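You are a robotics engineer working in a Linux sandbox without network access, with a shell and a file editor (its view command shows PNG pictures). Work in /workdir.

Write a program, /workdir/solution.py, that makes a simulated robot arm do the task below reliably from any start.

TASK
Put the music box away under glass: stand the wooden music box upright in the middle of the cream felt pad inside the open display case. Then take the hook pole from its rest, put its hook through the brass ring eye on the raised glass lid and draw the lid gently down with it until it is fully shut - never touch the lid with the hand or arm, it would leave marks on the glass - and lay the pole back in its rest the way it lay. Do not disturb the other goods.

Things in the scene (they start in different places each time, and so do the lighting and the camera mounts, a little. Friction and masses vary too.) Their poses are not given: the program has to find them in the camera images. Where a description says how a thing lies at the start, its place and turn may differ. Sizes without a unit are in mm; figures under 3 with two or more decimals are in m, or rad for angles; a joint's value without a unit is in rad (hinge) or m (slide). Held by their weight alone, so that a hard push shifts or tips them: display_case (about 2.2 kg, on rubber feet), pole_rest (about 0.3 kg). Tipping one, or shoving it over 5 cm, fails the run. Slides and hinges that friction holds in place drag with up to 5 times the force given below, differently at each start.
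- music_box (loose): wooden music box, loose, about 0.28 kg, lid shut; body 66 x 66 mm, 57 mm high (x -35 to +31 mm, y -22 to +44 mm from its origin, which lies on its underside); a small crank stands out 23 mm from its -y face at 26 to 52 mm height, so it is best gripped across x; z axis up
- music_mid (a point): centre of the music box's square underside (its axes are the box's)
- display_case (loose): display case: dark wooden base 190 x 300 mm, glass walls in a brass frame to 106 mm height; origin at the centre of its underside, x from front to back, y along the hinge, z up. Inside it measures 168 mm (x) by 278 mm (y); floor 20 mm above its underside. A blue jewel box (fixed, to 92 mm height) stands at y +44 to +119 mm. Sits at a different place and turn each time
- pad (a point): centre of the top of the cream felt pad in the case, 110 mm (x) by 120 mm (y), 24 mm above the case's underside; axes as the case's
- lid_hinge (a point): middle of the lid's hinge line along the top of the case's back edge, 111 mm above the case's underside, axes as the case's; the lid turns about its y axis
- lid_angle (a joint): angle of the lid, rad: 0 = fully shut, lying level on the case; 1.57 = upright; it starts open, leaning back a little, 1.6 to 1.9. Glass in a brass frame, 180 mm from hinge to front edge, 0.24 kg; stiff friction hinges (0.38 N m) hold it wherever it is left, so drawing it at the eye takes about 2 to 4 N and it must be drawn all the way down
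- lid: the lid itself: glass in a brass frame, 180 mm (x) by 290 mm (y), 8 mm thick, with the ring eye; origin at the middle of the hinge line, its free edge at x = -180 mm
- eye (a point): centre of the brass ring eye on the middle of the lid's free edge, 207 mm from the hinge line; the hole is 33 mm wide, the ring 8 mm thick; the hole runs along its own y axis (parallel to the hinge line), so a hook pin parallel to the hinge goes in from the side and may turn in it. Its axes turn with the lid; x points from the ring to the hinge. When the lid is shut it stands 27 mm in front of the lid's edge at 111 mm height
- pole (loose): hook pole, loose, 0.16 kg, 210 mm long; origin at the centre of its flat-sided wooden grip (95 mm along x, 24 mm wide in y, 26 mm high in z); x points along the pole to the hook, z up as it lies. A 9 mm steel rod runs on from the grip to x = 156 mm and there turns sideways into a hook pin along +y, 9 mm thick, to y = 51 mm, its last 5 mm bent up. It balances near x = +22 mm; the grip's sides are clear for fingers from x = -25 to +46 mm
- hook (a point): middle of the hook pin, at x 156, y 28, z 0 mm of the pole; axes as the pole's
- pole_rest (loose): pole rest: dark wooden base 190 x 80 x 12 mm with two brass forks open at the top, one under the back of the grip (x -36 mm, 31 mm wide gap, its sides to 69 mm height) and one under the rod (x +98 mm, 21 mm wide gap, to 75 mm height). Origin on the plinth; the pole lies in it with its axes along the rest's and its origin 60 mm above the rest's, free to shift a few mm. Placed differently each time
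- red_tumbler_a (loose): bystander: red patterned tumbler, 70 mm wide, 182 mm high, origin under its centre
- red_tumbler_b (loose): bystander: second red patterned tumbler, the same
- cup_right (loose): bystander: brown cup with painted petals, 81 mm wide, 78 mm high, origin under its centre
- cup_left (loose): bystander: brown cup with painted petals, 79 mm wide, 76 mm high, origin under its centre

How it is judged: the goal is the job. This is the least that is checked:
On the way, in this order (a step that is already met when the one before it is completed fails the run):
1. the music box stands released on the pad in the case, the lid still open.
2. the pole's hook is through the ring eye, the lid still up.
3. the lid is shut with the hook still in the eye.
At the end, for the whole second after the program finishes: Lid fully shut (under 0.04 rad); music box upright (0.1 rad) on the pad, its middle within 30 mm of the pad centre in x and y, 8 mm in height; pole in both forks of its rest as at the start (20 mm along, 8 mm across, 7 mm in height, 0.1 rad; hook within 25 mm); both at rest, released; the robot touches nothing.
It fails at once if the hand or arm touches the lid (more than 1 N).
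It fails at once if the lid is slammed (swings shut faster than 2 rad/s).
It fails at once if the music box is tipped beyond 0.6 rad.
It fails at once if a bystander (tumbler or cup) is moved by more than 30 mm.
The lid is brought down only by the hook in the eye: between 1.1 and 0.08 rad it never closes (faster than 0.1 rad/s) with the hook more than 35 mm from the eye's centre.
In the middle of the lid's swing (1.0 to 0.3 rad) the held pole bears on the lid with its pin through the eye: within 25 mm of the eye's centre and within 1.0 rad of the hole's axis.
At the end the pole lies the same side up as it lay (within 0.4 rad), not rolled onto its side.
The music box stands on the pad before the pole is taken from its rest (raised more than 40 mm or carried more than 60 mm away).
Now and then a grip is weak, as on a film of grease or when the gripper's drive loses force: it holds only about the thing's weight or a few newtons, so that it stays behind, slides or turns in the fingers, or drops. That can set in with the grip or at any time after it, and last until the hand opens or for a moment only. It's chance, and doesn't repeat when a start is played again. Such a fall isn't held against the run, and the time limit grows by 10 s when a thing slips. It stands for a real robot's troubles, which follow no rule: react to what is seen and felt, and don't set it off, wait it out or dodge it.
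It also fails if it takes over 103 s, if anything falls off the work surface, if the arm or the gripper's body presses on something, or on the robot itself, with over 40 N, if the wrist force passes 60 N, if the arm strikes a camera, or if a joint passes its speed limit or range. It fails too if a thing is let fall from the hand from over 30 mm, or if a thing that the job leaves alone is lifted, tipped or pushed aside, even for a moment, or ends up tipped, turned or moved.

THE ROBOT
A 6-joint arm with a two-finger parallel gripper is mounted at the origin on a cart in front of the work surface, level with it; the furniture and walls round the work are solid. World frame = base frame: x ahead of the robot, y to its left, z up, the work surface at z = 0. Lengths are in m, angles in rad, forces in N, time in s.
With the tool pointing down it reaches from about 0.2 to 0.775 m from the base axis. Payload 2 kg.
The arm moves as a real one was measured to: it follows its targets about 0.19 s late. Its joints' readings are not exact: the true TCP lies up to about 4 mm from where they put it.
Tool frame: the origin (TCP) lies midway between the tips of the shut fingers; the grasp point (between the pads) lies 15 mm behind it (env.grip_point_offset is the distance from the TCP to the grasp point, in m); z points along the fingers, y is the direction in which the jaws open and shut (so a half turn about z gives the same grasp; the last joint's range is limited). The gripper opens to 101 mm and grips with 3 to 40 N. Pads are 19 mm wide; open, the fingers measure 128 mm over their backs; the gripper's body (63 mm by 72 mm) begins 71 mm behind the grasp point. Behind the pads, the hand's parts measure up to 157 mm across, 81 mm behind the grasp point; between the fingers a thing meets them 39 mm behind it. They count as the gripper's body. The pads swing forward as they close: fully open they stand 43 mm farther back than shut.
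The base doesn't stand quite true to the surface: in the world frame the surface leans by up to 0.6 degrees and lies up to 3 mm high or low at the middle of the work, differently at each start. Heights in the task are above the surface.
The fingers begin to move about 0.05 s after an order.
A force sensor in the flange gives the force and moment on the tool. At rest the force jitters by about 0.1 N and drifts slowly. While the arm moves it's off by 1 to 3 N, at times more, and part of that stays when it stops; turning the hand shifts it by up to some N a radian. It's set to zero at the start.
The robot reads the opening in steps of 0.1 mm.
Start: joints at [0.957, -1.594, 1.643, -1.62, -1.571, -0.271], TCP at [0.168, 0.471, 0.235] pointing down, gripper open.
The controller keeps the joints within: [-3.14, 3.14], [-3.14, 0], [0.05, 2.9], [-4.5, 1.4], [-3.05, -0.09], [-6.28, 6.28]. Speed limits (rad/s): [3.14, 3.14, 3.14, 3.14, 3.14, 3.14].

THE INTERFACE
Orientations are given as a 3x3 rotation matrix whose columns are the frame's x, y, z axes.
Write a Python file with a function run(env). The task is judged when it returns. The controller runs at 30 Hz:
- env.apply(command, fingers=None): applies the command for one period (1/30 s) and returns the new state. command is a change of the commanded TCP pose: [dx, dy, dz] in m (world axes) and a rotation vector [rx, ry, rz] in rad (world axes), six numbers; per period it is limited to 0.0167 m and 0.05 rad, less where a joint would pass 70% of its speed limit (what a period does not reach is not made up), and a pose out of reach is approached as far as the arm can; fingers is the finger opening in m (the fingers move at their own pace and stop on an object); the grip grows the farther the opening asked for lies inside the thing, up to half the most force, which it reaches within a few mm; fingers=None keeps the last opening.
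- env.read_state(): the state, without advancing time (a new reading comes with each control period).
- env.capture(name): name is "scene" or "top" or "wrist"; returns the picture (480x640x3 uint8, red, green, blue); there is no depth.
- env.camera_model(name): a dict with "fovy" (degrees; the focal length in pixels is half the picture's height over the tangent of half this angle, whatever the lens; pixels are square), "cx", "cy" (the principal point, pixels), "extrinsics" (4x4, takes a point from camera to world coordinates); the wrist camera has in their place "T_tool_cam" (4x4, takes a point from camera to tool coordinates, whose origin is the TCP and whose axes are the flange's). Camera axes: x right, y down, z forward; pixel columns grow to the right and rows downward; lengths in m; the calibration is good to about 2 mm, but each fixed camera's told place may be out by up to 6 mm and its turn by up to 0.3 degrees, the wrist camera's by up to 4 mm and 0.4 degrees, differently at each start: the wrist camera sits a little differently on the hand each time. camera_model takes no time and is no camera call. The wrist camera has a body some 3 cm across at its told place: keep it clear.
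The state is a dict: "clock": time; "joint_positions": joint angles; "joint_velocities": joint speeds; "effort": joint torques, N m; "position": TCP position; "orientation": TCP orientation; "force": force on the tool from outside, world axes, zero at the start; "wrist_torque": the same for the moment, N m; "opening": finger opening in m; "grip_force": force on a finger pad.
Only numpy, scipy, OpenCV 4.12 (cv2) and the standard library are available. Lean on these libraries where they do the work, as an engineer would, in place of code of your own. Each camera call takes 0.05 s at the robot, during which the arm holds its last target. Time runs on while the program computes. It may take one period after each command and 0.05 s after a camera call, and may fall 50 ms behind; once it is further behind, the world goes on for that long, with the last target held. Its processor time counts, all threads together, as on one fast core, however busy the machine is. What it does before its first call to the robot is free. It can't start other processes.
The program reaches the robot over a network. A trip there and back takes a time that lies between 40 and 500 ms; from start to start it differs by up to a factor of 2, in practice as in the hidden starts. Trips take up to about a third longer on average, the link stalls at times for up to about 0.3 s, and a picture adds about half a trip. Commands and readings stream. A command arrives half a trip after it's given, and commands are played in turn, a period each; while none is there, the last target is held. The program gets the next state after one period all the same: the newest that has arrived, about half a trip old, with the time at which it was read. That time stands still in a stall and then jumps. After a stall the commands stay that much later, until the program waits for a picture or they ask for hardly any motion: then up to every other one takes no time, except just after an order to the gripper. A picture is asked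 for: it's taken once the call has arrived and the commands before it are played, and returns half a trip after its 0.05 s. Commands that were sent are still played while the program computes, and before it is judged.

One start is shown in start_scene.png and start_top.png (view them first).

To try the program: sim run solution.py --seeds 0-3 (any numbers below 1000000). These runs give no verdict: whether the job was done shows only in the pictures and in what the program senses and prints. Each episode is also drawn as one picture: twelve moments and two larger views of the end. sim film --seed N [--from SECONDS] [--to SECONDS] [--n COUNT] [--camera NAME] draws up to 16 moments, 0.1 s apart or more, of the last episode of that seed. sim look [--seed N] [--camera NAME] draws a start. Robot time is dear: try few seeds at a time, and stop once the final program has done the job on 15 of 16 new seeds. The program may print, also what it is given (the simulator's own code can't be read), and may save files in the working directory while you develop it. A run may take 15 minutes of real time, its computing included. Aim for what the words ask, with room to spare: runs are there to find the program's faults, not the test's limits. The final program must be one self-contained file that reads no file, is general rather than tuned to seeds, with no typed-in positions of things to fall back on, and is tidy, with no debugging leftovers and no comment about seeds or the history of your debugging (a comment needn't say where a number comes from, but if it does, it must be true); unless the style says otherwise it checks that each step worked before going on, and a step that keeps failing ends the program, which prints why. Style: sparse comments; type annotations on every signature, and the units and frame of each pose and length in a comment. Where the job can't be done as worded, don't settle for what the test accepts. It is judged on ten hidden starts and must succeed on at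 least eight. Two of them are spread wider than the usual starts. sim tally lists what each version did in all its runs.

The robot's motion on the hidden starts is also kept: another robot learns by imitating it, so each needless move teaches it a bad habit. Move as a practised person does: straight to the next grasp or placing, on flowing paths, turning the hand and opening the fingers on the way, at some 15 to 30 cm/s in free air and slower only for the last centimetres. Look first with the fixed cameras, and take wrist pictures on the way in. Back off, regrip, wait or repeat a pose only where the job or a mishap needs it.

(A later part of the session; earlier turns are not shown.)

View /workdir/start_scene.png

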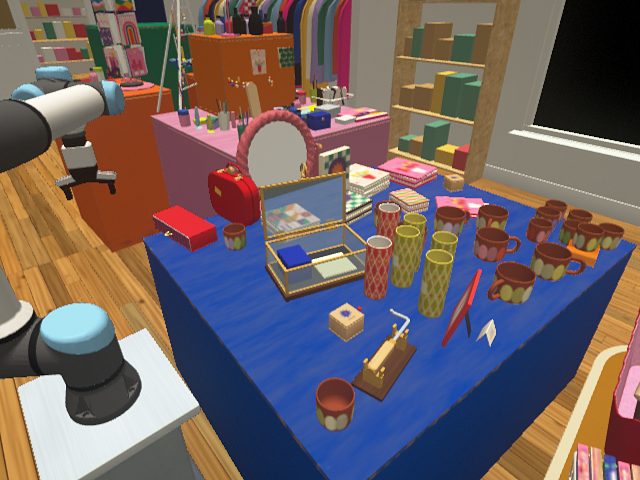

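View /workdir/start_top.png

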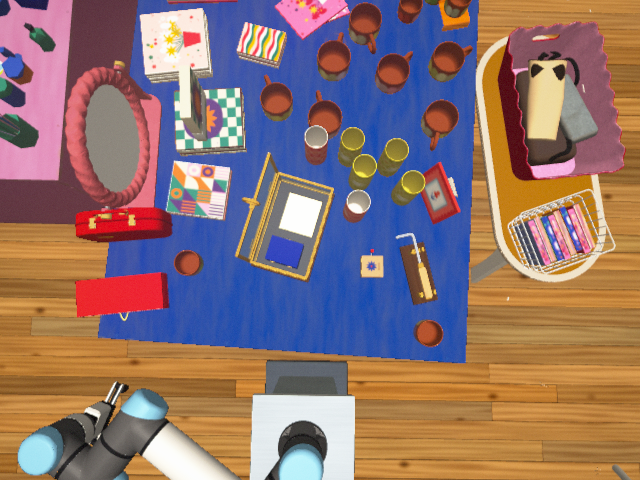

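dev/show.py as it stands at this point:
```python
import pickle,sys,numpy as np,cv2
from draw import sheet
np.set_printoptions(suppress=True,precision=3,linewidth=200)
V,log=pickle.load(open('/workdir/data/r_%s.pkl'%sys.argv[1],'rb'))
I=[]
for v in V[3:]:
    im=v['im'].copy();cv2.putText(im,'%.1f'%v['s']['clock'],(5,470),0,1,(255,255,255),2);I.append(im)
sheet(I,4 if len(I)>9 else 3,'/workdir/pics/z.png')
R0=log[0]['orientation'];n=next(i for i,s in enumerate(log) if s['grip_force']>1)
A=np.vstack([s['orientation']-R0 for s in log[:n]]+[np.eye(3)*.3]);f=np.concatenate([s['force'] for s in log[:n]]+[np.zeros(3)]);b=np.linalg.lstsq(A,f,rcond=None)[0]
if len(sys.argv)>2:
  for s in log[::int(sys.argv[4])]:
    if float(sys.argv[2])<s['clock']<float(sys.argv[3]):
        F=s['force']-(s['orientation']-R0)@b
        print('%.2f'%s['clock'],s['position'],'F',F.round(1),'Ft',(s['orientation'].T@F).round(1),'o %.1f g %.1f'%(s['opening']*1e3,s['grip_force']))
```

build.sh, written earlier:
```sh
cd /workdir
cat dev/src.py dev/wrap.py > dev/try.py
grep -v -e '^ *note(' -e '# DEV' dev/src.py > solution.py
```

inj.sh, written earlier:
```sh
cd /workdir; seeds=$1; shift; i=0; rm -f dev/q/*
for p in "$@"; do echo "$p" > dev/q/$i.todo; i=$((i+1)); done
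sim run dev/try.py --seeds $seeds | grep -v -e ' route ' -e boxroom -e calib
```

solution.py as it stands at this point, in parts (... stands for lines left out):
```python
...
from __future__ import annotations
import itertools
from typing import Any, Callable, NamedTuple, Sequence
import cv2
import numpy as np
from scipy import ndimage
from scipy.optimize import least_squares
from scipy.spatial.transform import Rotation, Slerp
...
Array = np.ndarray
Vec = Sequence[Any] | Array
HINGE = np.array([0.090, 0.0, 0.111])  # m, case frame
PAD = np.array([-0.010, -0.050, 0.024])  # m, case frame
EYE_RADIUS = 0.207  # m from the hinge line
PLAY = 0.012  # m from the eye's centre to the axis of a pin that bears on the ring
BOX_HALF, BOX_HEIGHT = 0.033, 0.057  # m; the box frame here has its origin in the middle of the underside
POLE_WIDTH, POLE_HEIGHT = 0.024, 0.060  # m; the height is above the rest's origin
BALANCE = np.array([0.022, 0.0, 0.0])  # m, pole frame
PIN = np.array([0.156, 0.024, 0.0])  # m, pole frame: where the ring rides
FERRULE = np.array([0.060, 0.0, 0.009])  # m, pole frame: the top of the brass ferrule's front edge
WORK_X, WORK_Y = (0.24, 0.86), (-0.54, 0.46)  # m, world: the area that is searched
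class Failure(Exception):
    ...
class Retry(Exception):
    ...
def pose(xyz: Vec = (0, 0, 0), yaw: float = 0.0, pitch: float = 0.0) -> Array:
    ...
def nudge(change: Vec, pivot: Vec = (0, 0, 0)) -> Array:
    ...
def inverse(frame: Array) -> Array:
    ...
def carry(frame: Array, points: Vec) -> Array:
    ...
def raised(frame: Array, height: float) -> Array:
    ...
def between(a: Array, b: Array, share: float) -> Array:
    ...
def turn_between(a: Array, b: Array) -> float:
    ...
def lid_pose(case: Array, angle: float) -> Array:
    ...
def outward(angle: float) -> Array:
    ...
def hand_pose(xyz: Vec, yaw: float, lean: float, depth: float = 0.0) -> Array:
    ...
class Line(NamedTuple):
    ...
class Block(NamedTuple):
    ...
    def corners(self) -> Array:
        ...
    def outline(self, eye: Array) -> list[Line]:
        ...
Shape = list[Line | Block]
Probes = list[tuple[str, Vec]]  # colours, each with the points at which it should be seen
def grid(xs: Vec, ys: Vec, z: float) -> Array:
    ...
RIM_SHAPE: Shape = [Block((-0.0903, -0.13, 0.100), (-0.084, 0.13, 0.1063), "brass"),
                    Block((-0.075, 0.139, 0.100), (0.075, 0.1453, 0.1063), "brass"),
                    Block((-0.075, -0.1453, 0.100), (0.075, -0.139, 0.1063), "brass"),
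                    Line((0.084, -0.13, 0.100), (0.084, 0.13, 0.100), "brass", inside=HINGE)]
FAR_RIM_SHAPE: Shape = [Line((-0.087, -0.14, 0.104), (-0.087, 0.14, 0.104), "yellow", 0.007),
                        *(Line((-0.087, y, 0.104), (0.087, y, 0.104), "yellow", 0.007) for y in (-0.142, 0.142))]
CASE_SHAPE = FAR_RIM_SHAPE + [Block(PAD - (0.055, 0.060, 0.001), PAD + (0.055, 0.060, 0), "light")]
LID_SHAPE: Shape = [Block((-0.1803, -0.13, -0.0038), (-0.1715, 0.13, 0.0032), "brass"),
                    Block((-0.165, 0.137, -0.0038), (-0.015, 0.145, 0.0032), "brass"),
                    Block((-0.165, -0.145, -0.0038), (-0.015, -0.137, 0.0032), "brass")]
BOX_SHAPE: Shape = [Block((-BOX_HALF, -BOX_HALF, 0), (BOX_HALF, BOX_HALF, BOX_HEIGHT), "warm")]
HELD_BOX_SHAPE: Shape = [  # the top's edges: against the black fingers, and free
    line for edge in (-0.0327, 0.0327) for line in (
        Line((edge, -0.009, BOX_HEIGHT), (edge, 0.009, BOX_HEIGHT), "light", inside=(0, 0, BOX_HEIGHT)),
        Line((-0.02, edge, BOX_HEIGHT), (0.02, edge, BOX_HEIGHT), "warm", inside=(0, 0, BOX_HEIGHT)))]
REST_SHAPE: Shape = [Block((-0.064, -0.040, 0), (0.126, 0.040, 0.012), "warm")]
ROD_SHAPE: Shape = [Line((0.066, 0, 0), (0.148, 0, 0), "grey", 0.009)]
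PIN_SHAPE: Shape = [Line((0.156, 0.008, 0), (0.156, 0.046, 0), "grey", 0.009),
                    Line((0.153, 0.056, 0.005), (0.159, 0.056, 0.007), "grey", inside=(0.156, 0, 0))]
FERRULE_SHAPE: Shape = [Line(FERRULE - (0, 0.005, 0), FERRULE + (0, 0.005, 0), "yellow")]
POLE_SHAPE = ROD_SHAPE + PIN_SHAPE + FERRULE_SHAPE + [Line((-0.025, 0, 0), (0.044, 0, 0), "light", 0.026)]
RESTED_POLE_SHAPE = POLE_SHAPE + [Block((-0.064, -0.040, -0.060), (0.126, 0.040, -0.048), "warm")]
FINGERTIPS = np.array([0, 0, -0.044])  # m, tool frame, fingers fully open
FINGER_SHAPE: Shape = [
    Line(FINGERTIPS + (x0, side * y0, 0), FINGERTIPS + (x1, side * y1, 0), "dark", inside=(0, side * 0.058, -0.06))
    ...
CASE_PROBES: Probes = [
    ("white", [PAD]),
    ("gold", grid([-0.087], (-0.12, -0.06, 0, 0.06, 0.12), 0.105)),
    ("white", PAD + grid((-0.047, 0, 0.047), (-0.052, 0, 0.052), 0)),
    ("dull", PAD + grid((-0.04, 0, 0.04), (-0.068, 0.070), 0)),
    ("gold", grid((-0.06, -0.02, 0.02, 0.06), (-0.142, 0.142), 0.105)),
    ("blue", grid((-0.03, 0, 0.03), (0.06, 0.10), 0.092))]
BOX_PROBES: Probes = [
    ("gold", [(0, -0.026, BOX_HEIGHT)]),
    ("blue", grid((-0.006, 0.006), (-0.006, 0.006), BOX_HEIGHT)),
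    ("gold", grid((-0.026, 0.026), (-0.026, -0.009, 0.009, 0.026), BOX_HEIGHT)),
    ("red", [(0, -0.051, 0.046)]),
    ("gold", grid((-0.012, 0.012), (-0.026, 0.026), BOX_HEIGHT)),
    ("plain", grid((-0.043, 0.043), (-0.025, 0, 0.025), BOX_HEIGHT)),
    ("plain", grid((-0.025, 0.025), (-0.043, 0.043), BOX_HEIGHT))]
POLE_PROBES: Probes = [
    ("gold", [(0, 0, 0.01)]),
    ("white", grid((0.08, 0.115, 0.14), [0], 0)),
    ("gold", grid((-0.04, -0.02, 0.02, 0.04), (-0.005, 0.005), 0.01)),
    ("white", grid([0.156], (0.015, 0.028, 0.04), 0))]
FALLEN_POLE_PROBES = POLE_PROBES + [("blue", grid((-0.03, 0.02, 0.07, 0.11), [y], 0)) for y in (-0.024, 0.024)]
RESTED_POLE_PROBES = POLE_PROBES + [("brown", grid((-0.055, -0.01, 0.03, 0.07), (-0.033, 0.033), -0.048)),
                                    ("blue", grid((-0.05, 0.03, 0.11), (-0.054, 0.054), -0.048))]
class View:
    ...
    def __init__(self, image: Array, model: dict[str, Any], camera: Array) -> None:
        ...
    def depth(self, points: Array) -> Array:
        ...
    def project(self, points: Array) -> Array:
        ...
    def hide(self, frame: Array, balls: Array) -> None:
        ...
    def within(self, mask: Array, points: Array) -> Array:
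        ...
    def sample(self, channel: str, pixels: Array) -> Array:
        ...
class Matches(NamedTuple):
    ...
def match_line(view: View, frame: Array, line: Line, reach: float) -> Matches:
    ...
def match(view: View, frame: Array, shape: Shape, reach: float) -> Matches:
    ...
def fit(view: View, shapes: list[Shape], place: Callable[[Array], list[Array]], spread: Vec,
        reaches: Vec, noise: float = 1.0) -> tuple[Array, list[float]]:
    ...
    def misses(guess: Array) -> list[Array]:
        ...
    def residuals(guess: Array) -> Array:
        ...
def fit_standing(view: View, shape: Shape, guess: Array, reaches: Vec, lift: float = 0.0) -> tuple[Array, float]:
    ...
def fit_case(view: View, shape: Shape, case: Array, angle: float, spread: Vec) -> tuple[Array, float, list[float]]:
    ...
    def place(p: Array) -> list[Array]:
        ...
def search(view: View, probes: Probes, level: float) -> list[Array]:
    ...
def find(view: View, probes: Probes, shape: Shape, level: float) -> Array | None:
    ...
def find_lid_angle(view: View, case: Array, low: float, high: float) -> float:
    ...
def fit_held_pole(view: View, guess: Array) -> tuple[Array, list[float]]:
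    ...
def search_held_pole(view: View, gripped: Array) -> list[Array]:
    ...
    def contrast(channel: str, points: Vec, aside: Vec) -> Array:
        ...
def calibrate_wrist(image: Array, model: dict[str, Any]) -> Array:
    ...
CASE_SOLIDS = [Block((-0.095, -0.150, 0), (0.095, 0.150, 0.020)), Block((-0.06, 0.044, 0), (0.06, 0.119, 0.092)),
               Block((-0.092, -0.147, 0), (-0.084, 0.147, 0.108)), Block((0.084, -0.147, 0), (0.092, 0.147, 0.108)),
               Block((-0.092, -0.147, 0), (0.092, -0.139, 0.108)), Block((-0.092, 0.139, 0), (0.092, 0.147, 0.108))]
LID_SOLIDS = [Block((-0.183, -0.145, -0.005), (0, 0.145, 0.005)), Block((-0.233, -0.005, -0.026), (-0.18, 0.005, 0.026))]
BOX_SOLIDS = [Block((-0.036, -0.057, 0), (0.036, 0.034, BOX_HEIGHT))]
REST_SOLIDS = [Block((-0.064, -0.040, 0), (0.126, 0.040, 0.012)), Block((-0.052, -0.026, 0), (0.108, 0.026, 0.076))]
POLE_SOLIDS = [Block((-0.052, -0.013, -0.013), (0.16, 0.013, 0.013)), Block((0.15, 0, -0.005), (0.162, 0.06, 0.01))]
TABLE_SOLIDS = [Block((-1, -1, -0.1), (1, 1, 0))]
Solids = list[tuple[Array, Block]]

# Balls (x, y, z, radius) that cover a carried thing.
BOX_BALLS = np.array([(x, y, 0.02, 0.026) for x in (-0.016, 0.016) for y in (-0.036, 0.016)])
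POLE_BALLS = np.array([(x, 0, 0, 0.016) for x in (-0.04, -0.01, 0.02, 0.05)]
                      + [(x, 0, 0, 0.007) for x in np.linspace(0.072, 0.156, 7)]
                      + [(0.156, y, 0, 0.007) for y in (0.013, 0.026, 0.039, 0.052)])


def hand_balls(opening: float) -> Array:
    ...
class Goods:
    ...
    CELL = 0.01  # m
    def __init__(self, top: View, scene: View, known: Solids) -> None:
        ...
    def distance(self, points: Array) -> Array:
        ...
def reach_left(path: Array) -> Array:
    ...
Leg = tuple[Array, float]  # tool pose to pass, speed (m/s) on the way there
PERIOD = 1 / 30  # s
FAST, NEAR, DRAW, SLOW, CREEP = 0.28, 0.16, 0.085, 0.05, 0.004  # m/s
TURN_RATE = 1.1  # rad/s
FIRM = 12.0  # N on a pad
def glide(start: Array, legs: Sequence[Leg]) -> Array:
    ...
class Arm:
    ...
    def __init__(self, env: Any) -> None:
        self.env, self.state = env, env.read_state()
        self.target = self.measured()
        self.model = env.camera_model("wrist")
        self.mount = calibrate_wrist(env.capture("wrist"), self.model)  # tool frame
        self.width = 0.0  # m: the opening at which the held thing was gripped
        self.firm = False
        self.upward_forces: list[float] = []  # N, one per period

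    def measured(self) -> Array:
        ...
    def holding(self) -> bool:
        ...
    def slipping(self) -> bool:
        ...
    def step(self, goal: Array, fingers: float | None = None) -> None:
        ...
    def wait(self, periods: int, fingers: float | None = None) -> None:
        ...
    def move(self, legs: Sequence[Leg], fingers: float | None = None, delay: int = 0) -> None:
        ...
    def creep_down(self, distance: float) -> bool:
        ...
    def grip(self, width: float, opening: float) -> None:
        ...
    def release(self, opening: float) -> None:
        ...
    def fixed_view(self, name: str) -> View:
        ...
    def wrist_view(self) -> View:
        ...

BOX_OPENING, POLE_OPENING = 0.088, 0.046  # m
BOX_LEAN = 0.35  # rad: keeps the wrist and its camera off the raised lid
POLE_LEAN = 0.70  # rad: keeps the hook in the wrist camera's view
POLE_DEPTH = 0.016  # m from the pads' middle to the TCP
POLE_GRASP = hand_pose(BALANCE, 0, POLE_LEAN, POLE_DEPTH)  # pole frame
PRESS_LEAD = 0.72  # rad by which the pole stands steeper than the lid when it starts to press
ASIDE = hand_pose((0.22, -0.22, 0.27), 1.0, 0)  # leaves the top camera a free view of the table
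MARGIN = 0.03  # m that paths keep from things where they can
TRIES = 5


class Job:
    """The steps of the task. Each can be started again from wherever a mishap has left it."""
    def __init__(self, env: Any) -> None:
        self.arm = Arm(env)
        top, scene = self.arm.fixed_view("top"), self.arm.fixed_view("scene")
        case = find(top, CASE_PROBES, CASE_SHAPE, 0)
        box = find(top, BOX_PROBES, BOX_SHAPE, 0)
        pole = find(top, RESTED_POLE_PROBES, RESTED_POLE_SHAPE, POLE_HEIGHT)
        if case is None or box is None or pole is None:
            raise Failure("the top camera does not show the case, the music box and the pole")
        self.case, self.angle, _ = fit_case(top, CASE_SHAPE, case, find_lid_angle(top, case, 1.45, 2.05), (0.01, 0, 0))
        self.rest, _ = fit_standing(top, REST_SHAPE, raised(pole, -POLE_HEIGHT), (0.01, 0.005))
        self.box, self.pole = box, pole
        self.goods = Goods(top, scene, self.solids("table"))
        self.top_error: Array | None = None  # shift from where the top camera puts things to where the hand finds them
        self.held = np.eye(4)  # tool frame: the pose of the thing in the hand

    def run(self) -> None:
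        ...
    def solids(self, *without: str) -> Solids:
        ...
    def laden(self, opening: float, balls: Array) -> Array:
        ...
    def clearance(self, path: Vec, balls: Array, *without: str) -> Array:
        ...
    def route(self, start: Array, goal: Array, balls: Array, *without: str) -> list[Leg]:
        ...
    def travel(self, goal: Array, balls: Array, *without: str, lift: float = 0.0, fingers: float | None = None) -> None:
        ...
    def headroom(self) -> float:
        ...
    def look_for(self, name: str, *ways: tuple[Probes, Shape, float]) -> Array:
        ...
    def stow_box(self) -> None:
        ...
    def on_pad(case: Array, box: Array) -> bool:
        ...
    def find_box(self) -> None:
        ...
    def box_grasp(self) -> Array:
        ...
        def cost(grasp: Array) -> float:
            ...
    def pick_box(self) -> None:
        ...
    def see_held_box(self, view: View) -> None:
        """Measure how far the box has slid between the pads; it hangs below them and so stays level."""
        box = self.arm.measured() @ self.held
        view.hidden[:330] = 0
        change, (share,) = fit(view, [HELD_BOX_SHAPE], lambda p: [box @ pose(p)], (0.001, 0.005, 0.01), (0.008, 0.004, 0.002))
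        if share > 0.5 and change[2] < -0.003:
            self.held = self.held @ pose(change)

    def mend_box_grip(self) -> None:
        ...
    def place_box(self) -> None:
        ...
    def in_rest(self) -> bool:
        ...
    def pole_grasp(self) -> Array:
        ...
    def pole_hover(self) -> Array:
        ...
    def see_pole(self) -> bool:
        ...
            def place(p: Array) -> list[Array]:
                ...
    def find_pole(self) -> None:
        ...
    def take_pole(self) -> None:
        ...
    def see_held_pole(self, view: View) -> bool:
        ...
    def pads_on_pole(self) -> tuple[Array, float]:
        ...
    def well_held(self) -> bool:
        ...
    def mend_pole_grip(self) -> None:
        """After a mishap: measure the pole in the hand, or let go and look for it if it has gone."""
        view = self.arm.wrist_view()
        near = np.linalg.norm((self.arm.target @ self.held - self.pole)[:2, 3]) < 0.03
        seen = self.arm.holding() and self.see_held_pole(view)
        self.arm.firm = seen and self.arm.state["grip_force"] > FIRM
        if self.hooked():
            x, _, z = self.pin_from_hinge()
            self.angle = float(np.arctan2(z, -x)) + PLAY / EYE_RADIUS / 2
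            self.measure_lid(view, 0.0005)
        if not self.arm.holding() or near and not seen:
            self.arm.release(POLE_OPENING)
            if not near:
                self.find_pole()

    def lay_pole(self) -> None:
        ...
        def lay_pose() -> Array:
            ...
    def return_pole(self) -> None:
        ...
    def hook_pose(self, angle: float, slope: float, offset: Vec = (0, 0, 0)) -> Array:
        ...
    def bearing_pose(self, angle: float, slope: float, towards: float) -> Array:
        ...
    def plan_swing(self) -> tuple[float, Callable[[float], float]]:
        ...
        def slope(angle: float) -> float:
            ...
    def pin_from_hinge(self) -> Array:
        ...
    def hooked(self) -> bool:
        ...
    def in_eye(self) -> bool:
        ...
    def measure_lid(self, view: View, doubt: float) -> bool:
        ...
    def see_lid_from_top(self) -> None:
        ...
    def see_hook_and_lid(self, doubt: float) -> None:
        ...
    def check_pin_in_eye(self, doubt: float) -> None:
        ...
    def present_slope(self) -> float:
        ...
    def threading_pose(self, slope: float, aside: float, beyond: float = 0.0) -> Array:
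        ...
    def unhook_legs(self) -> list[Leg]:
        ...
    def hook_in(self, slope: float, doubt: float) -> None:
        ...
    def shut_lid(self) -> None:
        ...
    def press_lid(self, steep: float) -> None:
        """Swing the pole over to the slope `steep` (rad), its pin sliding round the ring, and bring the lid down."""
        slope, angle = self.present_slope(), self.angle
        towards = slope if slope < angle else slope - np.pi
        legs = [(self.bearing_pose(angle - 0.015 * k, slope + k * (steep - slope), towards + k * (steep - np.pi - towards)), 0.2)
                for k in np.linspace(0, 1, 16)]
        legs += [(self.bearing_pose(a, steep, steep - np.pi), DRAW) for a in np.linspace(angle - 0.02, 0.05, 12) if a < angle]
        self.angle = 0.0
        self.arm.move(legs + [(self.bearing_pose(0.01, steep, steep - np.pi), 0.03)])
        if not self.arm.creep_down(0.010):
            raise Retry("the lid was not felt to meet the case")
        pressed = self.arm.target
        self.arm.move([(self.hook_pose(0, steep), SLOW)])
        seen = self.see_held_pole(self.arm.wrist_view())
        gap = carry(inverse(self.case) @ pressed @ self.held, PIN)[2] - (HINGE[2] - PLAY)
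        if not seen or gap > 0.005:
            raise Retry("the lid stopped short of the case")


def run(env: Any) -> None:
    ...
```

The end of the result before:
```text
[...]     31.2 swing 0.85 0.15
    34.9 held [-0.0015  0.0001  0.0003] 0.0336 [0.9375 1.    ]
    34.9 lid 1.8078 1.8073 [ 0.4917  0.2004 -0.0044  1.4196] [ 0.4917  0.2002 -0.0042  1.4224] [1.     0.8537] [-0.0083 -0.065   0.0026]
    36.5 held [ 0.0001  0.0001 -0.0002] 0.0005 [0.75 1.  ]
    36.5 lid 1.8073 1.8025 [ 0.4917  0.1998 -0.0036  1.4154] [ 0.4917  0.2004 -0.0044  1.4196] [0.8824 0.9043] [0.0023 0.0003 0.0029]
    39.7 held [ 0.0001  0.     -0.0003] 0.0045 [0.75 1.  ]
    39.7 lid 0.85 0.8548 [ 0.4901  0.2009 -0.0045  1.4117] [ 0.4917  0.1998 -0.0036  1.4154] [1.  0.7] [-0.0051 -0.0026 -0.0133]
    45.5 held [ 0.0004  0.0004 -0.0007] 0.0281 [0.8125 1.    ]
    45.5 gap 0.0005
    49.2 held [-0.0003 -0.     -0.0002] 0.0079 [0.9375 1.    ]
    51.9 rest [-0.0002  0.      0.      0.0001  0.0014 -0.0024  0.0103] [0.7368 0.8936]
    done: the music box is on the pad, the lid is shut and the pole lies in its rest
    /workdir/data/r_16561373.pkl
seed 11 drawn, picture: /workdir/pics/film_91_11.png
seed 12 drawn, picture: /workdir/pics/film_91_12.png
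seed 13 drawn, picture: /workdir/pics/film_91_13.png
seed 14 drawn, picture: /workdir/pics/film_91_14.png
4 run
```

```bash
cd /workdir && sed -i 's|float(np.arctan2(z, -x)) + PLAY / EYE_RADIUS / 2|float(np.arctan2(z, -x)) + PLAY / EYE_RADIUS  # the pin leads the eye|' dev/src.py && sh dev/build.sh && awk 'length>120{print FNR": "$0}' solution.py; python3 -m pyflakes solution.py 2>&1 | head; sh dev/inj.sh 20-23 "('pole',6.0,0.0002,99)" "('pole',1.25,-0.006,99)" "('pole',1.6,0.0001,99)" "('box',1.3,0.0002,99)"; rm -f dev/q/*
```

```text
304:     """Refine the case's pose and the lid's angle; `spread` is how far out it may be sideways, up (m) and in tilt (rad)."""
310:     change, shares = fit(view, [shape, LID_SHAPE], place, (side, side, up, tilt, tilt, 3 * side, 0.1), (0.01, 0.005, 0.003))
364:     slides = np.array([pose((x, 0, z) - BALANCE) for x in np.arange(-0.04, 0.06, 0.003) for z in (-0.012, -0.006, 0, 0.006)])
394: LID_SOLIDS = [Block((-0.183, -0.145, -0.005), (0, 0.145, 0.005)), Block((-0.233, -0.005, -0.026), (-0.18, 0.005, 0.026))]
660:         self.arm.move([(start, NEAR)] + self.route(start, goal, balls, *without), fingers, int(lift / NEAR / PERIOD * 1.6))
728:         change, (share,) = fit(view, [HELD_BOX_SHAPE], lambda p: [box @ pose(p)], (0.001, 0.005, 0.01), (0.008, 0.004, 0.002))
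847:         return self.arm.firm and bool(np.all(np.abs(point - BALANCE) < (0.016, 0.005, 0.011))) and abs(lean - POLE_LEAN) < 0.15
1014:         legs = [(self.bearing_pose(angle - 0.015 * k, slope + k * (steep - slope), towards + k * (steep - np.pi - towards)), 0.2)
1016:         legs += [(self.bearing_pose(a, steep, steep - np.pi), DRAW) for a in np.linspace(angle - 0.02, 0.05, 12) if a < angle]
seed 20: ran (48.7 s, 0.97 s of it while the program computed)
  peaks (forces smoothed over 0.04 s; joint_speed as a share of its limit): {'wrist_N': 9.69, 'joint_speed': 0.49}
  printed:
    4.3 box [ 0.3795 -0.1986 -0.0014  1.0387] [ 0.3727 -0.2037  0.      1.0089] 0.9062
    8.3 case [ 0.5859  0.0334 -0.0026  1.2892] [0.5886 0.0309 0.     1.286 ] [0.9444 0.5   ]
    8.3 heldbox [-0.0001  0.0035  0.0001] 1.0
    12.7 on pad [ 0.0022 -0.0023  0.     -1.5695] 1.0
    13.0 rest [ 0.0013  0.0048 -0.0017  0.0088 -0.0021 -0.0002  0.0025] [0.7368 0.9787]
    14.6 swing 0.85 0.15
    17.6 held [ 0.0008 -0.0002  0.0001] 0.0049 [0.625 1.   ]
    17.6 lid 1.7359 1.7405 [ 0.587   0.0329 -0.0031  1.2982] [ 0.5859  0.0334 -0.0026  1.2892] [0.9615 0.9048] [-0.0141 -0.0688  0.0002]
    19.2 held [-0. -0. -0.] 0.0035 [0.8125 1.    ]
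    19.2 lid 1.7405 1.7349 [ 0.5866  0.0325 -0.0027  1.2954] [ 0.587   0.0329 -0.0031  1.2982] [0.95   0.9574] [0.0021 0.0004 0.0024]
    inject ('pole', 6.0, 0.0002, 99) 20.7167
    21.1 s, shut_lid: the grip gave way
    21.5 held [-0.0001  0.      0.0001] 0.0052 [0.875 1.   ]
    21.5 lid 1.1213 1.1217 [ 0.5858  0.0329 -0.0039  1.2949] [ 0.5866  0.0325 -0.0027  1.2954] [1.     0.9574] [-0.0014 -0.001  -0.0119]
    24.8 held [-0.     -0.0001  0.0001] 0.0063 [1. 1.]
    inject over 26.0333 3.076455630362034 0.023956
    27.5 rest [-0.0057  0.0003  0.0007  0.0006  0.0046 -0.001   0.0019] [0.7297 0.9787]
    29.2 toplid 1.1217 1.1126 [0.9737 0.9565]
    29.2 swing 0.85 0.15
    31.7 held [ 0.001  -0.0002  0.0001] 0.0037 [1. 1.]
    31.7 lid 1.1126 1.1113 [ 0.5858  0.0344 -0.0036  1.2972] [ 0.5858  0.0329 -0.0039  1.2949] [0.9855 0.9681] [-0.0145 -0.0663 -0.0014]
    33.4 held [ 0. -0. -0.] 0.0025 [0.75 1.  ]
    33.4 lid 1.1113 1.1111 [ 0.5857  0.0334 -0.0035  1.2932] [ 0.5858  0.0344 -0.0036  1.2972] [1.     0.9787] [0.0023 0.0005 0.0003]
    35.0 held [ 0. -0. -0.] 0.003 [0.75 1.  ]
    35.0 lid 0.85 0.8576 [ 0.5854  0.0336 -0.0045  1.2929] [ 0.5857  0.0334 -0.0035  1.2932] [1.     0.9778] [-0.0041 -0.0003 -0.0123]
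    40.8 held [ 0.0003 -0.      0.0001] 0.0028 [0.75 1.  ]
    40.8 gap 0.0006
    44.4 held [ 0.0001 -0.0001 -0.    ] 0.0014 [0.9375 1.    ]
    47.3 rest [ 0.0004 -0.0002 -0.0012  0.0003 -0.0008 -0.0008  0.0017] [0.7632 0.9787]
    done: the music box is on the pad, the lid is shut and the pole lies in its rest
    /workdir/data/r_16656141.pkl
seed 21: ran (24.84 s, 1.13 s of it while the program computed)
  peaks (forces smoothed over 0.04 s; joint_speed as a share of its limit): {'wrist_N': 9.55, 'joint_speed': 0.4}
  printed:
    4.4 box [ 0.4788 -0.0806  0.0008 -0.0262] [ 0.4812 -0.0741  0.     -0.0426] 0.9143
    8.1 case [ 0.6035  0.0892 -0.0019  1.1421] [0.6057 0.0882 0.     1.128 ] [0.971 0.5  ]
    8.1 heldbox [-0.0001  0.0018  0.0007] 1.0
    12.2 on pad [ 0.0021 -0.0025  0.     -1.5775] 1.0
    12.7 rest [-0.0016  0.0013 -0.0013  0.0127  0.0054 -0.0001  0.0031] [0.7568 1.    ]
    14.3 swing 0.73 0.15
    inject ('pole', 1.25, -0.006, 99) 15.625
    16.0 s, shut_lid: the grip gave way
    16.5 held [0.002  0.0002 0.0001] 0.0019 [0.3125 0.    ]
    16.5 searched [ 0.0514 -0.     -0.019 ] 0.3419 [0.4167 0.    ]
    18.3 held [ 0.0017 -0.      0.0003] 0.0115 [0.0625 0.    ]
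    18.4 searched [ 0.0197 -0.0001 -0.012 ] 0.007 [0.2667 1.    ]
    inject over 19.5833 0.0 0.029998
    21.1 rest [-0.0011  0.      0.0007  0.0007 -0.0002  0.003   0.0346] [0.7105 0.1064]
    21.1 loose pole [-0.0153  0.0015 -0.0013 -0.0006  0.0073  0.0057] 0.1277
    stopped: the pole has fallen and does not lie upright in plain view
    /workdir/data/r_16634152.pkl
seed 22: ran (47.59 s, 1.08 s of it while the program computed)
  peaks (forces smoothed over 0.04 s; joint_speed as a share of its limit): {'wrist_N': 14.62, 'joint_speed': 0.39}
  printed:
    4.1 box [ 0.4528 -0.0013 -0.0021 -0.828 ] [ 0.4492 -0.0053  0.     -0.8532] 0.9062
    8.0 case [ 0.4855  0.2042 -0.0054  1.2665] [0.486  0.2019 0.     1.241 ] [0.9589 0.8947]
    8.0 heldbox [-0.0001  0.0004  0.0001] 1.0
    12.9 on pad [ 0.0029 -0.0025 -0.     -1.5562] 1.0
    13.2 rest [ 0.0006  0.0012 -0.0031  0.0134  0.0003 -0.0001  0.0035] [0.7368 1.    ]
    14.8 swing 0.85 0.15
    inject ('pole', 1.6, 0.0001, 99) 16.5
    16.9 s, shut_lid: the grip gave way
    17.3 held [-0.0003 -0.0001 -0.0004] 0.021 [0.1875 1.    ]
    17.4 searched [ 0.002  -0.0004 -0.0068] 0.0505 [0.4375 1.    ]
    19.7 held [ 0.0001 -0.0002  0.0005] 0.0191 [0.9375 1.    ]
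    inject over 22.9833 2.465590573847294 0.023956
    24.5 rest [-0.0004  0.0002  0.0002  0.0009 -0.002  -0.0013  0.0079] [0.7368 1.    ]
    26.1 swing 0.85 0.15
    29.3 held [ 0.0003 -0.0002  0.0001] 0.0013 [0.9375 1.    ]
    29.3 lid 1.636 1.644 [ 0.4866  0.2032 -0.0047  1.2559] [ 0.4855  0.2042 -0.0054  1.2665] [0.9667 0.977 ] [-0.0122 -0.0649  0.0003]
    31.0 held [ 0.0003 -0.0002  0.0001] 0.0013 [0.75 1.  ]
    31.0 lid 1.644 1.6395 [ 0.4867  0.2024 -0.0037  1.2544] [ 0.4866  0.2032 -0.0047  1.2559] [0.9583 0.9362] [0.0027 0.0007 0.0024]
    33.8 held [ 0.0003 -0.0003  0.    ] 0.0033 [0.75 1.  ]
    33.8 lid 0.85 0.8555 [ 0.4859  0.2037 -0.0043  1.2531] [ 0.4867  0.2024 -0.0037  1.2544] [1.     0.9222] [-0.0045 -0.0011 -0.0129]
    40.0 held [0.0004 0.0001 0.    ] 0.0047 [0.8125 1.    ]
    40.0 gap -0.0005
    43.5 held [ 0.0002  0.0001 -0.0003] 0.0198 [1. 1.]
    46.2 rest [-0.     -0.     -0.0001  0.0004 -0.0002 -0.0016  0.0116] [0.7368 1.    ]
    done: the music box is on the pad, the lid is shut and the pole lies in its rest
    /workdir/data/r_16658758.pkl
seed 23: ran (36.89 s, 0.78 s of it while the program computed)
  peaks (forces smoothed over 0.04 s; joint_speed as a share of its limit): {'wrist_N': 10.45, 'joint_speed': 0.39}
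  printed:
    4.4 box [ 0.5306 -0.1042  0.0011  2.4364] [ 0.5281 -0.1077  0.      2.4068] 0.9062
    inject ('box', 1.3, 0.0002, 99) 7.3083
    8.3 case [ 0.562   0.0808 -0.0014  1.1543] [0.5643 0.0808 0.     1.1357] [1.     0.9286]
    8.3 heldbox [ 0.0002 -0.0013  0.0006] 1.0
    8.5 s, stow_box: the grip gave way
    8.7 heldbox [ 0.0002 -0.0013  0.0006] 1.0
    inject over 10.6333 9.536364432424307 0.065932
    13.3 on pad [-0.0007 -0.0023  0.      1.5479] 1.0
    13.7 rest [0.     0.0019 0.0001 0.018  0.003  0.0003 0.003 ] [0.7368 1.    ]
    15.3 swing 0.85 0.15
    18.3 held [ 0.0006 -0.0002  0.0002] 0.0036 [1. 1.]
    18.3 lid 1.8007 1.8066 [ 0.564   0.081  -0.0016  1.1538] [ 0.562   0.0808 -0.0014  1.1543] [0.9524 0.9762] [-0.0126 -0.0666 -0.0014]
    19.9 held [ 0.0006 -0.0001 -0.0002] 0.0089 [0.5625 1.    ]
    19.9 lid 1.8066 1.7953 [ 0.5643  0.081  -0.0001  1.1504] [ 0.564   0.081  -0.0016  1.1538] [0.65   0.8936] [0.0018 0.0003 0.0037]
    23.2 held [ 0.     -0.     -0.0001] 0.001 [0.75 1.  ]
    23.2 lid 0.85 0.8514 [ 0.5634  0.0819 -0.0021  1.1475] [ 0.5643  0.081  -0.0001  1.1504] [0.99   0.8333] [-0.0055 -0.0015 -0.0112]
    29.3 held [-0.     -0.0002  0.0002] 0.0038 [0.8125 1.    ]
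    29.3 gap -0.0005
    32.8 held [-0.0001 -0.0002  0.    ] 0.0014 [0.9375 1.    ]
    35.5 rest [-0.0005  0.0002  0.0007  0.0003 -0.0004 -0.001   0.0014] [0.7368 1.    ]
    done: the music box is on the pad, the lid is shut and the pole lies in its rest
    /workdir/data/r_16646415.pkl
seed 20 drawn, picture: /workdir/pics/film_95_20.png
seed 21 drawn, picture: /workdir/pics/film_95_21.png
seed 22 drawn, picture: /workdir/pics/film_95_22.png
seed 23 drawn, picture: /workdir/pics/film_95_23.png
4 run
```

```bash
cd /workdir/dev && python3 show.py 16634152
```

View /workdir/pics/z.png

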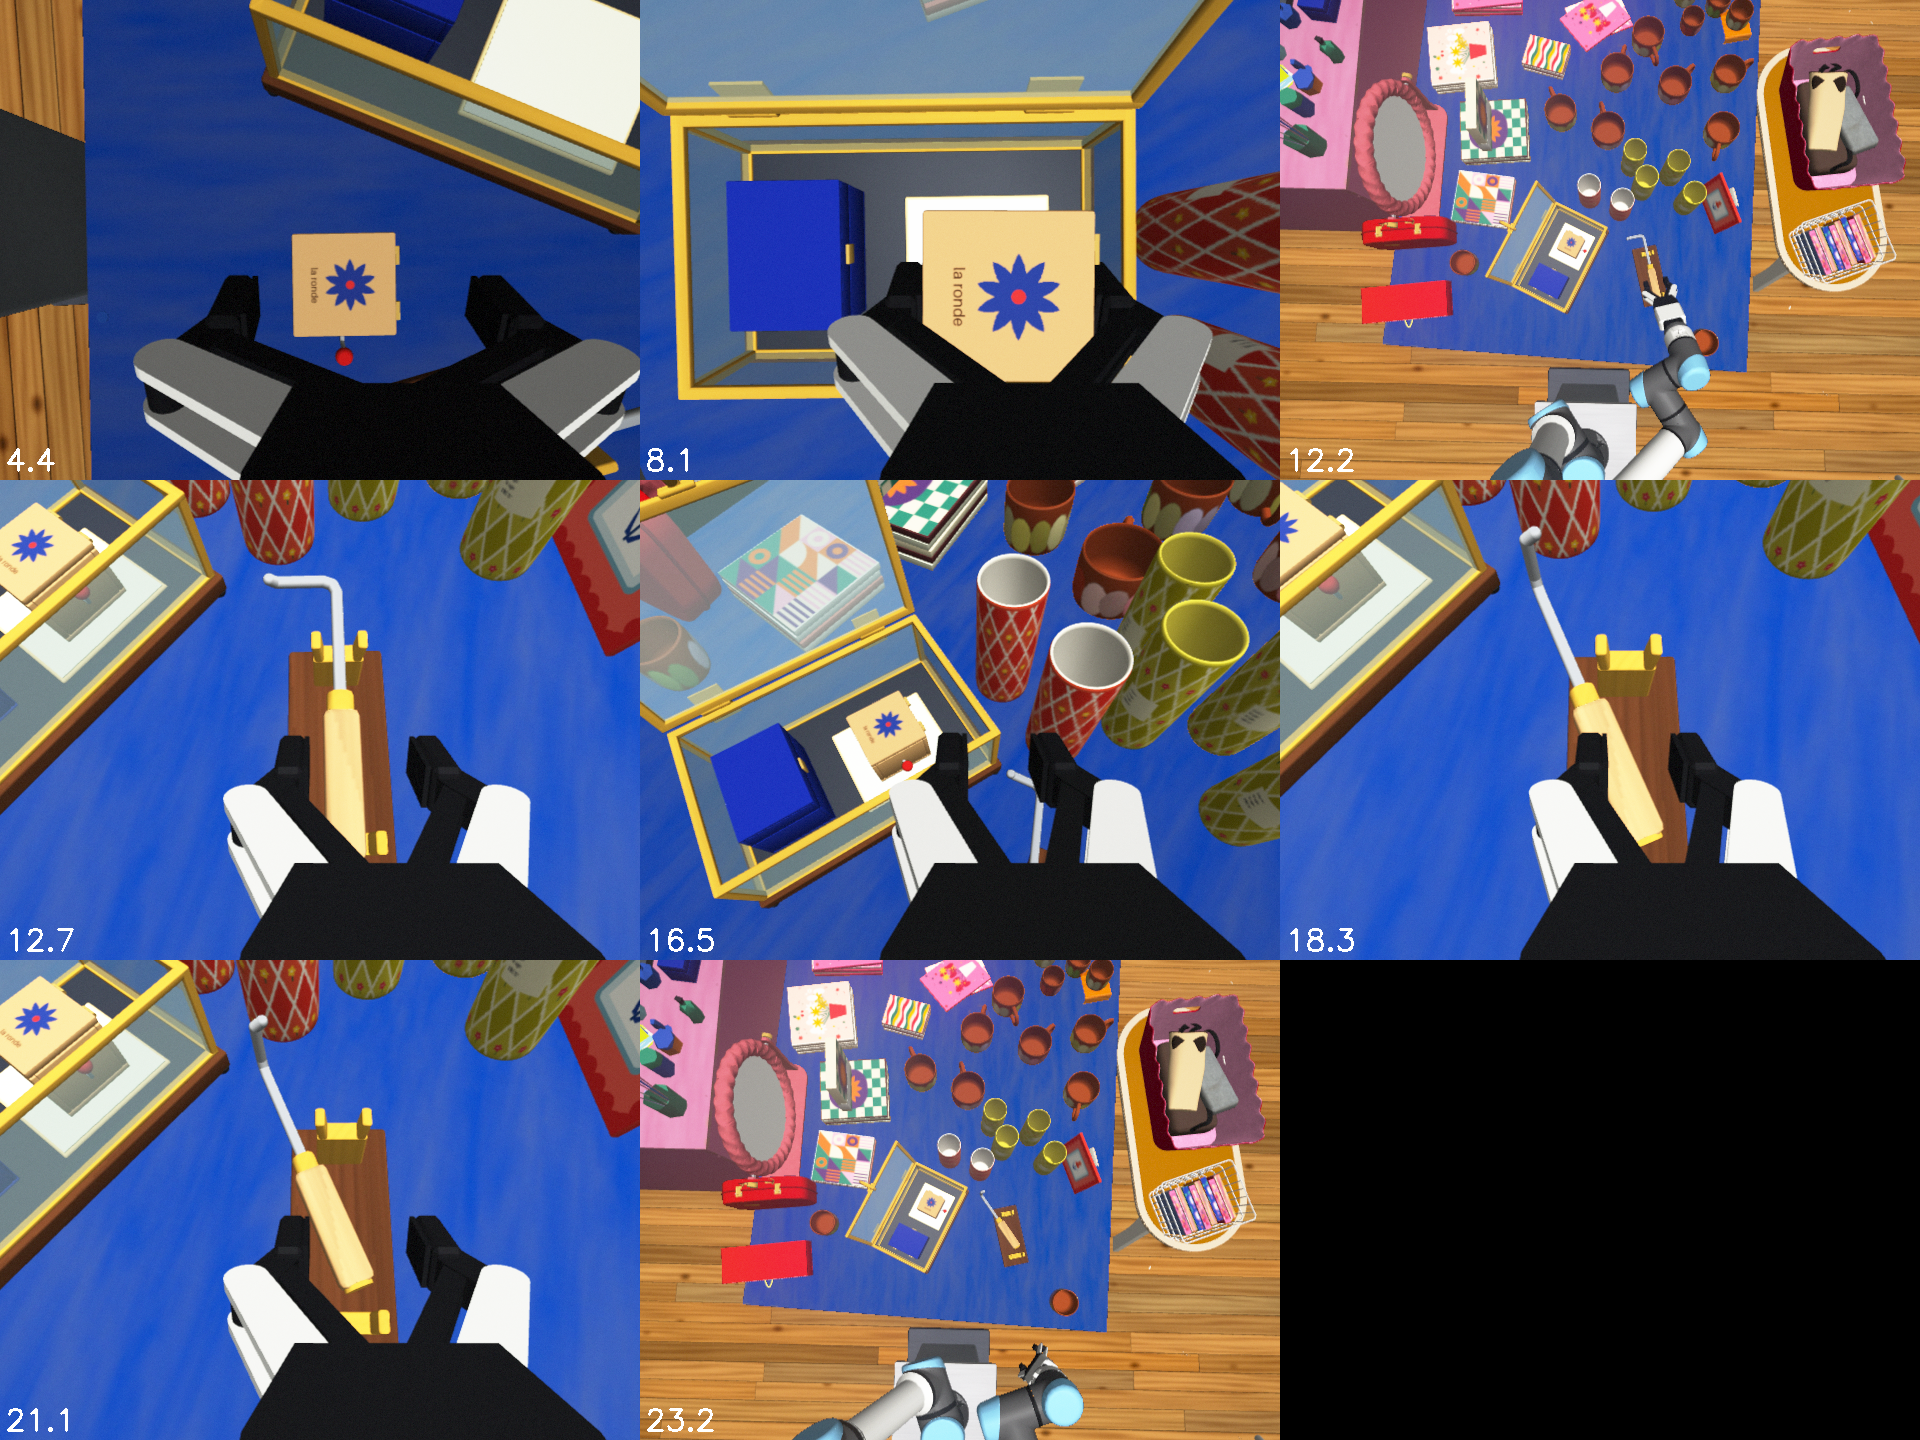

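```bash
cd /workdir && python3 - <<'E'
s=open('dev/src.py').read()
def r(a,b):
    global s
    assert s.count(a)==1,a
    s=s.replace(a,b)
r('''"""Refine the case's pose and the lid's angle; `spread` is how far out it may be sideways, up (m) and in tilt (rad)."""''',
  '''"""Refine the case's pose and the lid's angle; `spread` is the doubt sideways, up (m) and in tilt (rad)."""''')
r('''place, (side, side, up, tilt, tilt, 3 * side, 0.1), (0.01, 0.005, 0.003))''','''place, (side, side, up, tilt, tilt, 3 * side, 0.1),
                         (0.01, 0.005, 0.003))''')
r('''for x in np.arange(-0.04, 0.06, 0.003) for z in (-0.012, -0.006, 0, 0.006)])''','''for x in np.arange(-0.04, 0.06, 0.003)
                       for z in (-0.012, -0.006, 0, 0.006)])''')
r('''(0, 0.145, 0.005)), Block((-0.233''','''(0, 0.145, 0.005)),
              Block((-0.233''')
r('''        self.arm.move([(start, NEAR)] + self.route(start, goal, balls, *without), fingers, int(lift / NEAR / PERIOD * 1.6))''',
'''        legs = [(start, NEAR)] + self.route(start, goal, balls, *without)
        self.arm.move(legs, fingers, delay=int(1.6 * lift / NEAR / PERIOD))''')
r('''[box @ pose(p)], (0.001, 0.005, 0.01), (0.008, 0.004, 0.002))''','''[box @ pose(p)], (0.001, 0.005, 0.01),
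                               (0.008, 0.004, 0.002))''')
r('''        return self.arm.firm and bool(np.all(np.abs(point - BALANCE) < (0.016, 0.005, 0.011))) and abs(lean - POLE_LEAN) < 0.15''',
'''        centred = bool(np.all(np.abs(point - BALANCE) < (0.016, 0.005, 0.011)))
        return self.arm.firm and centred and abs(lean - POLE_LEAN) < 0.15''')
r('''        legs = [(self.bearing_pose(angle - 0.015 * k, slope + k * (steep - slope), towards + k * (steep - np.pi - towards)), 0.2)
                for k in np.linspace(0, 1, 16)]
        legs += [(self.bearing_pose(a, steep, steep - np.pi), DRAW) for a in np.linspace(angle - 0.02, 0.05, 12) if a < angle]
''','''        swing = np.linspace((angle, slope, towards), (angle - 0.015, steep, steep - np.pi), 16)
        descent = [a for a in np.linspace(angle - 0.02, 0.05, 12) if a < angle]
        legs = [(self.bearing_pose(*stage), 0.2) for stage in swing]
        legs += [(self.bearing_pose(a, steep, steep - np.pi), DRAW) for a in descent]
''')
r('''        view.hidden[:330] = 0
''','''        view.hidden[:330] = 0  # the box's edges lie against the fingers
''')
r('''        self.arm.move(legs + [(self.bearing''','''        self.arm.move(legs + [(self.bearing''')
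r('''        self.box, self.pole = box, pole
''','''        self.box, self.pole = box, pole  # world frame, like the case and the rest; the lid's angle is in rad
''')
r('''        self.top_error: Array | None = None  # shift from where the top camera puts things to where the hand finds them
''','''        self.top_error: Array | None = None  # world shift (m) from the top camera's positions to the hand's
''')
r('''ASIDE = hand_pose((0.22, -0.22, 0.27), 1.0, 0)  # leaves the top camera a free view of the table''','''ASIDE = hand_pose((0.22, -0.22, 0.27), 1.0, 0)  # world: a tool pose that leaves the top camera a free view''')
r('''        self.target = self.measured()
''','''        self.target = self.measured()  # world frame
''')
r('''[2] - (HINGE[2] - PLAY)
''','''[2] - (HINGE[2] - PLAY)  # m, at the eye
''')
r('''# Balls (x, y, z, radius) that cover a carried thing.''','''# Balls (x, y, z, radius; m, its own frame) that cover a carried thing.''')
open('dev/src.py','w').write(s)
E
sh dev/build.sh; awk 'length>120{print FNR": "$0}' solution.py; grep -n -i -e 'note' -e seed -e 'DEV' solution.py; python3 - <<'E'
import ast,re
src=open('/workdir/solution.py').read();t=ast.parse(src)
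for f in ast.walk(t):
    if isinstance(f,ast.FunctionDef):
        if f.returns is None or any(a.annotation is None and a.arg!='self' for a in f.args.args): print('ann',f.name)
        st={n.id for n in ast.walk(f) if isinstance(n,ast.Name) and isinstance(n.ctx,ast.Store)};ld={n.id for n in ast.walk(f) if isinstance(n,ast.Name) and isinstance(n.ctx,ast.Load)}
        if st-ld-{'_'}: print('unused',f.name,st-ld)
        if len(re.findall(r'\b'+f.name+r'\b',src))<2: print('unusedfn',f.name)
for n in set(re.findall(r'\b[A-Z_]{3,}\b',src)):
    if len(re.findall(r'\b'+n+r'\b',src))<2: print('const',n)
E
ls dev/q; sim run solution.py --seeds 300-307
```

```text
const CC_STAT_AREA
const INTER_LINEAR
const BORDER_REPLICATE
seed 300: ran (35.16 s, 0.8 s of it while the program computed)
  peaks (forces smoothed over 0.04 s; joint_speed as a share of its limit): {'wrist_N': 10.43, 'joint_speed': 0.39}
  printed:
    done: the music box is on the pad, the lid is shut and the pole lies in its rest
seed 301: ran (36.68 s, 0.68 s of it while the program computed)
  peaks (forces smoothed over 0.04 s; joint_speed as a share of its limit): {'wrist_N': 14.31, 'joint_speed': 0.48}
  printed:
    done: the music box is on the pad, the lid is shut and the pole lies in its rest
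seed 302: ran (35.24 s, 0.7 s of it while the program computed)
  peaks (forces smoothed over 0.04 s; joint_speed as a share of its limit): {'wrist_N': 14.58, 'joint_speed': 0.38}
  printed:
    done: the music box is on the pad, the lid is shut and the pole lies in its rest
seed 303: ran (36.14 s, 0.7 s of it while the program computed)
  peaks (forces smoothed over 0.04 s; joint_speed as a share of its limit): {'wrist_N': 11.12, 'joint_speed': 0.47}
  printed:
    done: the music box is on the pad, the lid is shut and the pole lies in its rest
seed 304: ran (43.48 s, 0.51 s of it while the program computed)
  peaks (forces smoothed over 0.04 s; joint_speed as a share of its limit): {'wrist_N': 13.91, 'joint_speed': 0.44}
  printed:
    15.4 s, shut_lid: the grip gave way
    done: the music box is on the pad, the lid is shut and the pole lies in its rest
seed 305: ran (41.69 s, 0.64 s of it while the program computed)
  peaks (forces smoothed over 0.04 s; joint_speed as a share of its limit): {'wrist_N': 14.14, 'joint_speed': 0.44}
  printed:
    29.3 s, shut_lid: the lid was not felt to meet the case
    done: the music box is on the pad, the lid is shut and the pole lies in its rest
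seed 306: ran (40.96 s, 0.59 s of it while the program computed)
  peaks (forces smoothed over 0.04 s; joint_speed as a share of its limit): {'wrist_N': 9.0, 'joint_speed': 0.52}
  printed:
    5.9 s, stow_box: the grip gave way
    done: the music box is on the pad, the lid is shut and the pole lies in its rest
seed 307: ran (35.9 s, 0.7 s of it while the program computed)
  peaks (forces smoothed over 0.04 s; joint_speed as a share of its limit): {'wrist_N': 12.11, 'joint_speed': 0.35}
  printed:
    done: the music box is on the pad, the lid is shut and the pole lies in its rest
seed 300 drawn, picture: /workdir/pics/film_103_300.png
seed 301 drawn, picture: /workdir/pics/film_103_301.png
seed 302 drawn, picture: /workdir/pics/film_103_302.png
seed 303 drawn, picture: /workdir/pics/film_103_303.png
seed 304 drawn, picture: /workdir/pics/film_103_304.png
seed 305 drawn, picture: /workdir/pics/film_103_305.png
seed 306 drawn, picture: /workdir/pics/film_103_306.png
seed 307 drawn, picture: /workdir/pics/film_103_307.png
8 run
```

View /workdir/pics/film_103_305.png

```bash
cd /workdir && sim run dev/try.py --seeds 305 | grep -v -e ' route ' -e boxroom -e calib
```

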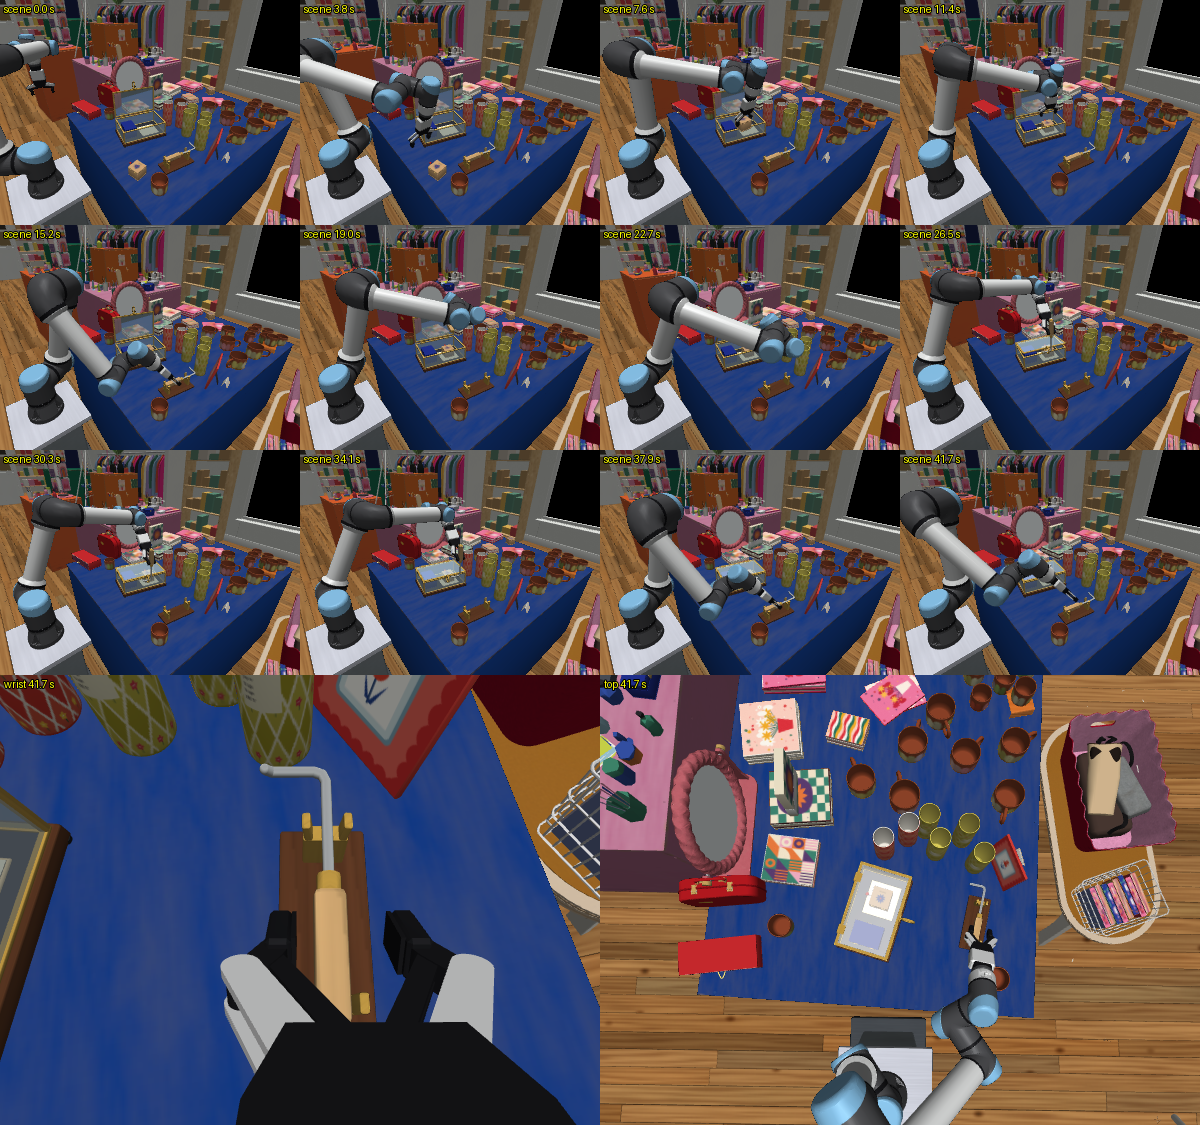

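```text
seed 305: ran (36.41 s, 0.83 s of it while the program computed)
  peaks (forces smoothed over 0.04 s; joint_speed as a share of its limit): {'wrist_N': 10.28, 'joint_speed': 0.44}
  printed:
    4.6 box [ 0.3751 -0.2268 -0.0057 -2.9662] [ 0.3748 -0.2159  0.     -2.9833] 0.9143
    8.8 case [ 0.6083  0.0477 -0.0041  1.305 ] [0.61   0.044  0.     1.2911] [0.9722 0.9474]
    8.8 heldbox [ 0.0001 -0.0023  0.0003] 1.0
    13.3 on pad [ 0.0031 -0.0012  0.      1.5738] 1.0
    13.7 rest [-0.0034  0.0018 -0.0071  0.0098  0.006  -0.0011  0.0053] [0.7297 1.    ]
    15.3 swing 0.85 0.15
    18.1 held [ 0.0003 -0.0003  0.0005] 0.0132 [0.875 1.   ]
    18.1 lid 1.6094 1.6302 [ 0.6097  0.048  -0.0046  1.3062] [ 0.6083  0.0477 -0.0041  1.305 ] [0.8485 0.9551] [-0.0132 -0.0652 -0.004 ]
    19.8 held [ 0.0003 -0.0003  0.0002] 0.0027 [0.75 1.  ]
    19.8 lid 1.6302 1.6276 [ 0.6089  0.0473 -0.0041  1.3017] [ 0.6097  0.048  -0.0046  1.3062] [0.96   0.9149] [0.0023 0.0004 0.0022]
    22.7 held [ 0.0003 -0.0002  0.0001] 0.0021 [0.75 1.  ]
    22.7 lid 0.85 0.8535 [ 0.6083  0.049  -0.0054  1.3009] [ 0.6089  0.0473 -0.0041  1.3017] [0.9794 0.9667] [-0.0054 -0.0011 -0.0122]
    28.6 held [ 0.0006 -0.0002  0.0005] 0.0158 [0.8125 1.    ]
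    28.6 gap 0.0003
    32.2 held [ 0.0003 -0.0002  0.    ] 0.0024 [0.9375 1.    ]
    35.0 rest [-0.0003  0.0001 -0.0003  0.0015  0.0004 -0.0016  0.0051] [0.7368 1.    ]
    done: the music box is on the pad, the lid is shut and the pole lies in its rest
    /workdir/data/r_16877023.pkl
seed 305 drawn, picture: /workdir/pics/film_104_305.png
1 run
```

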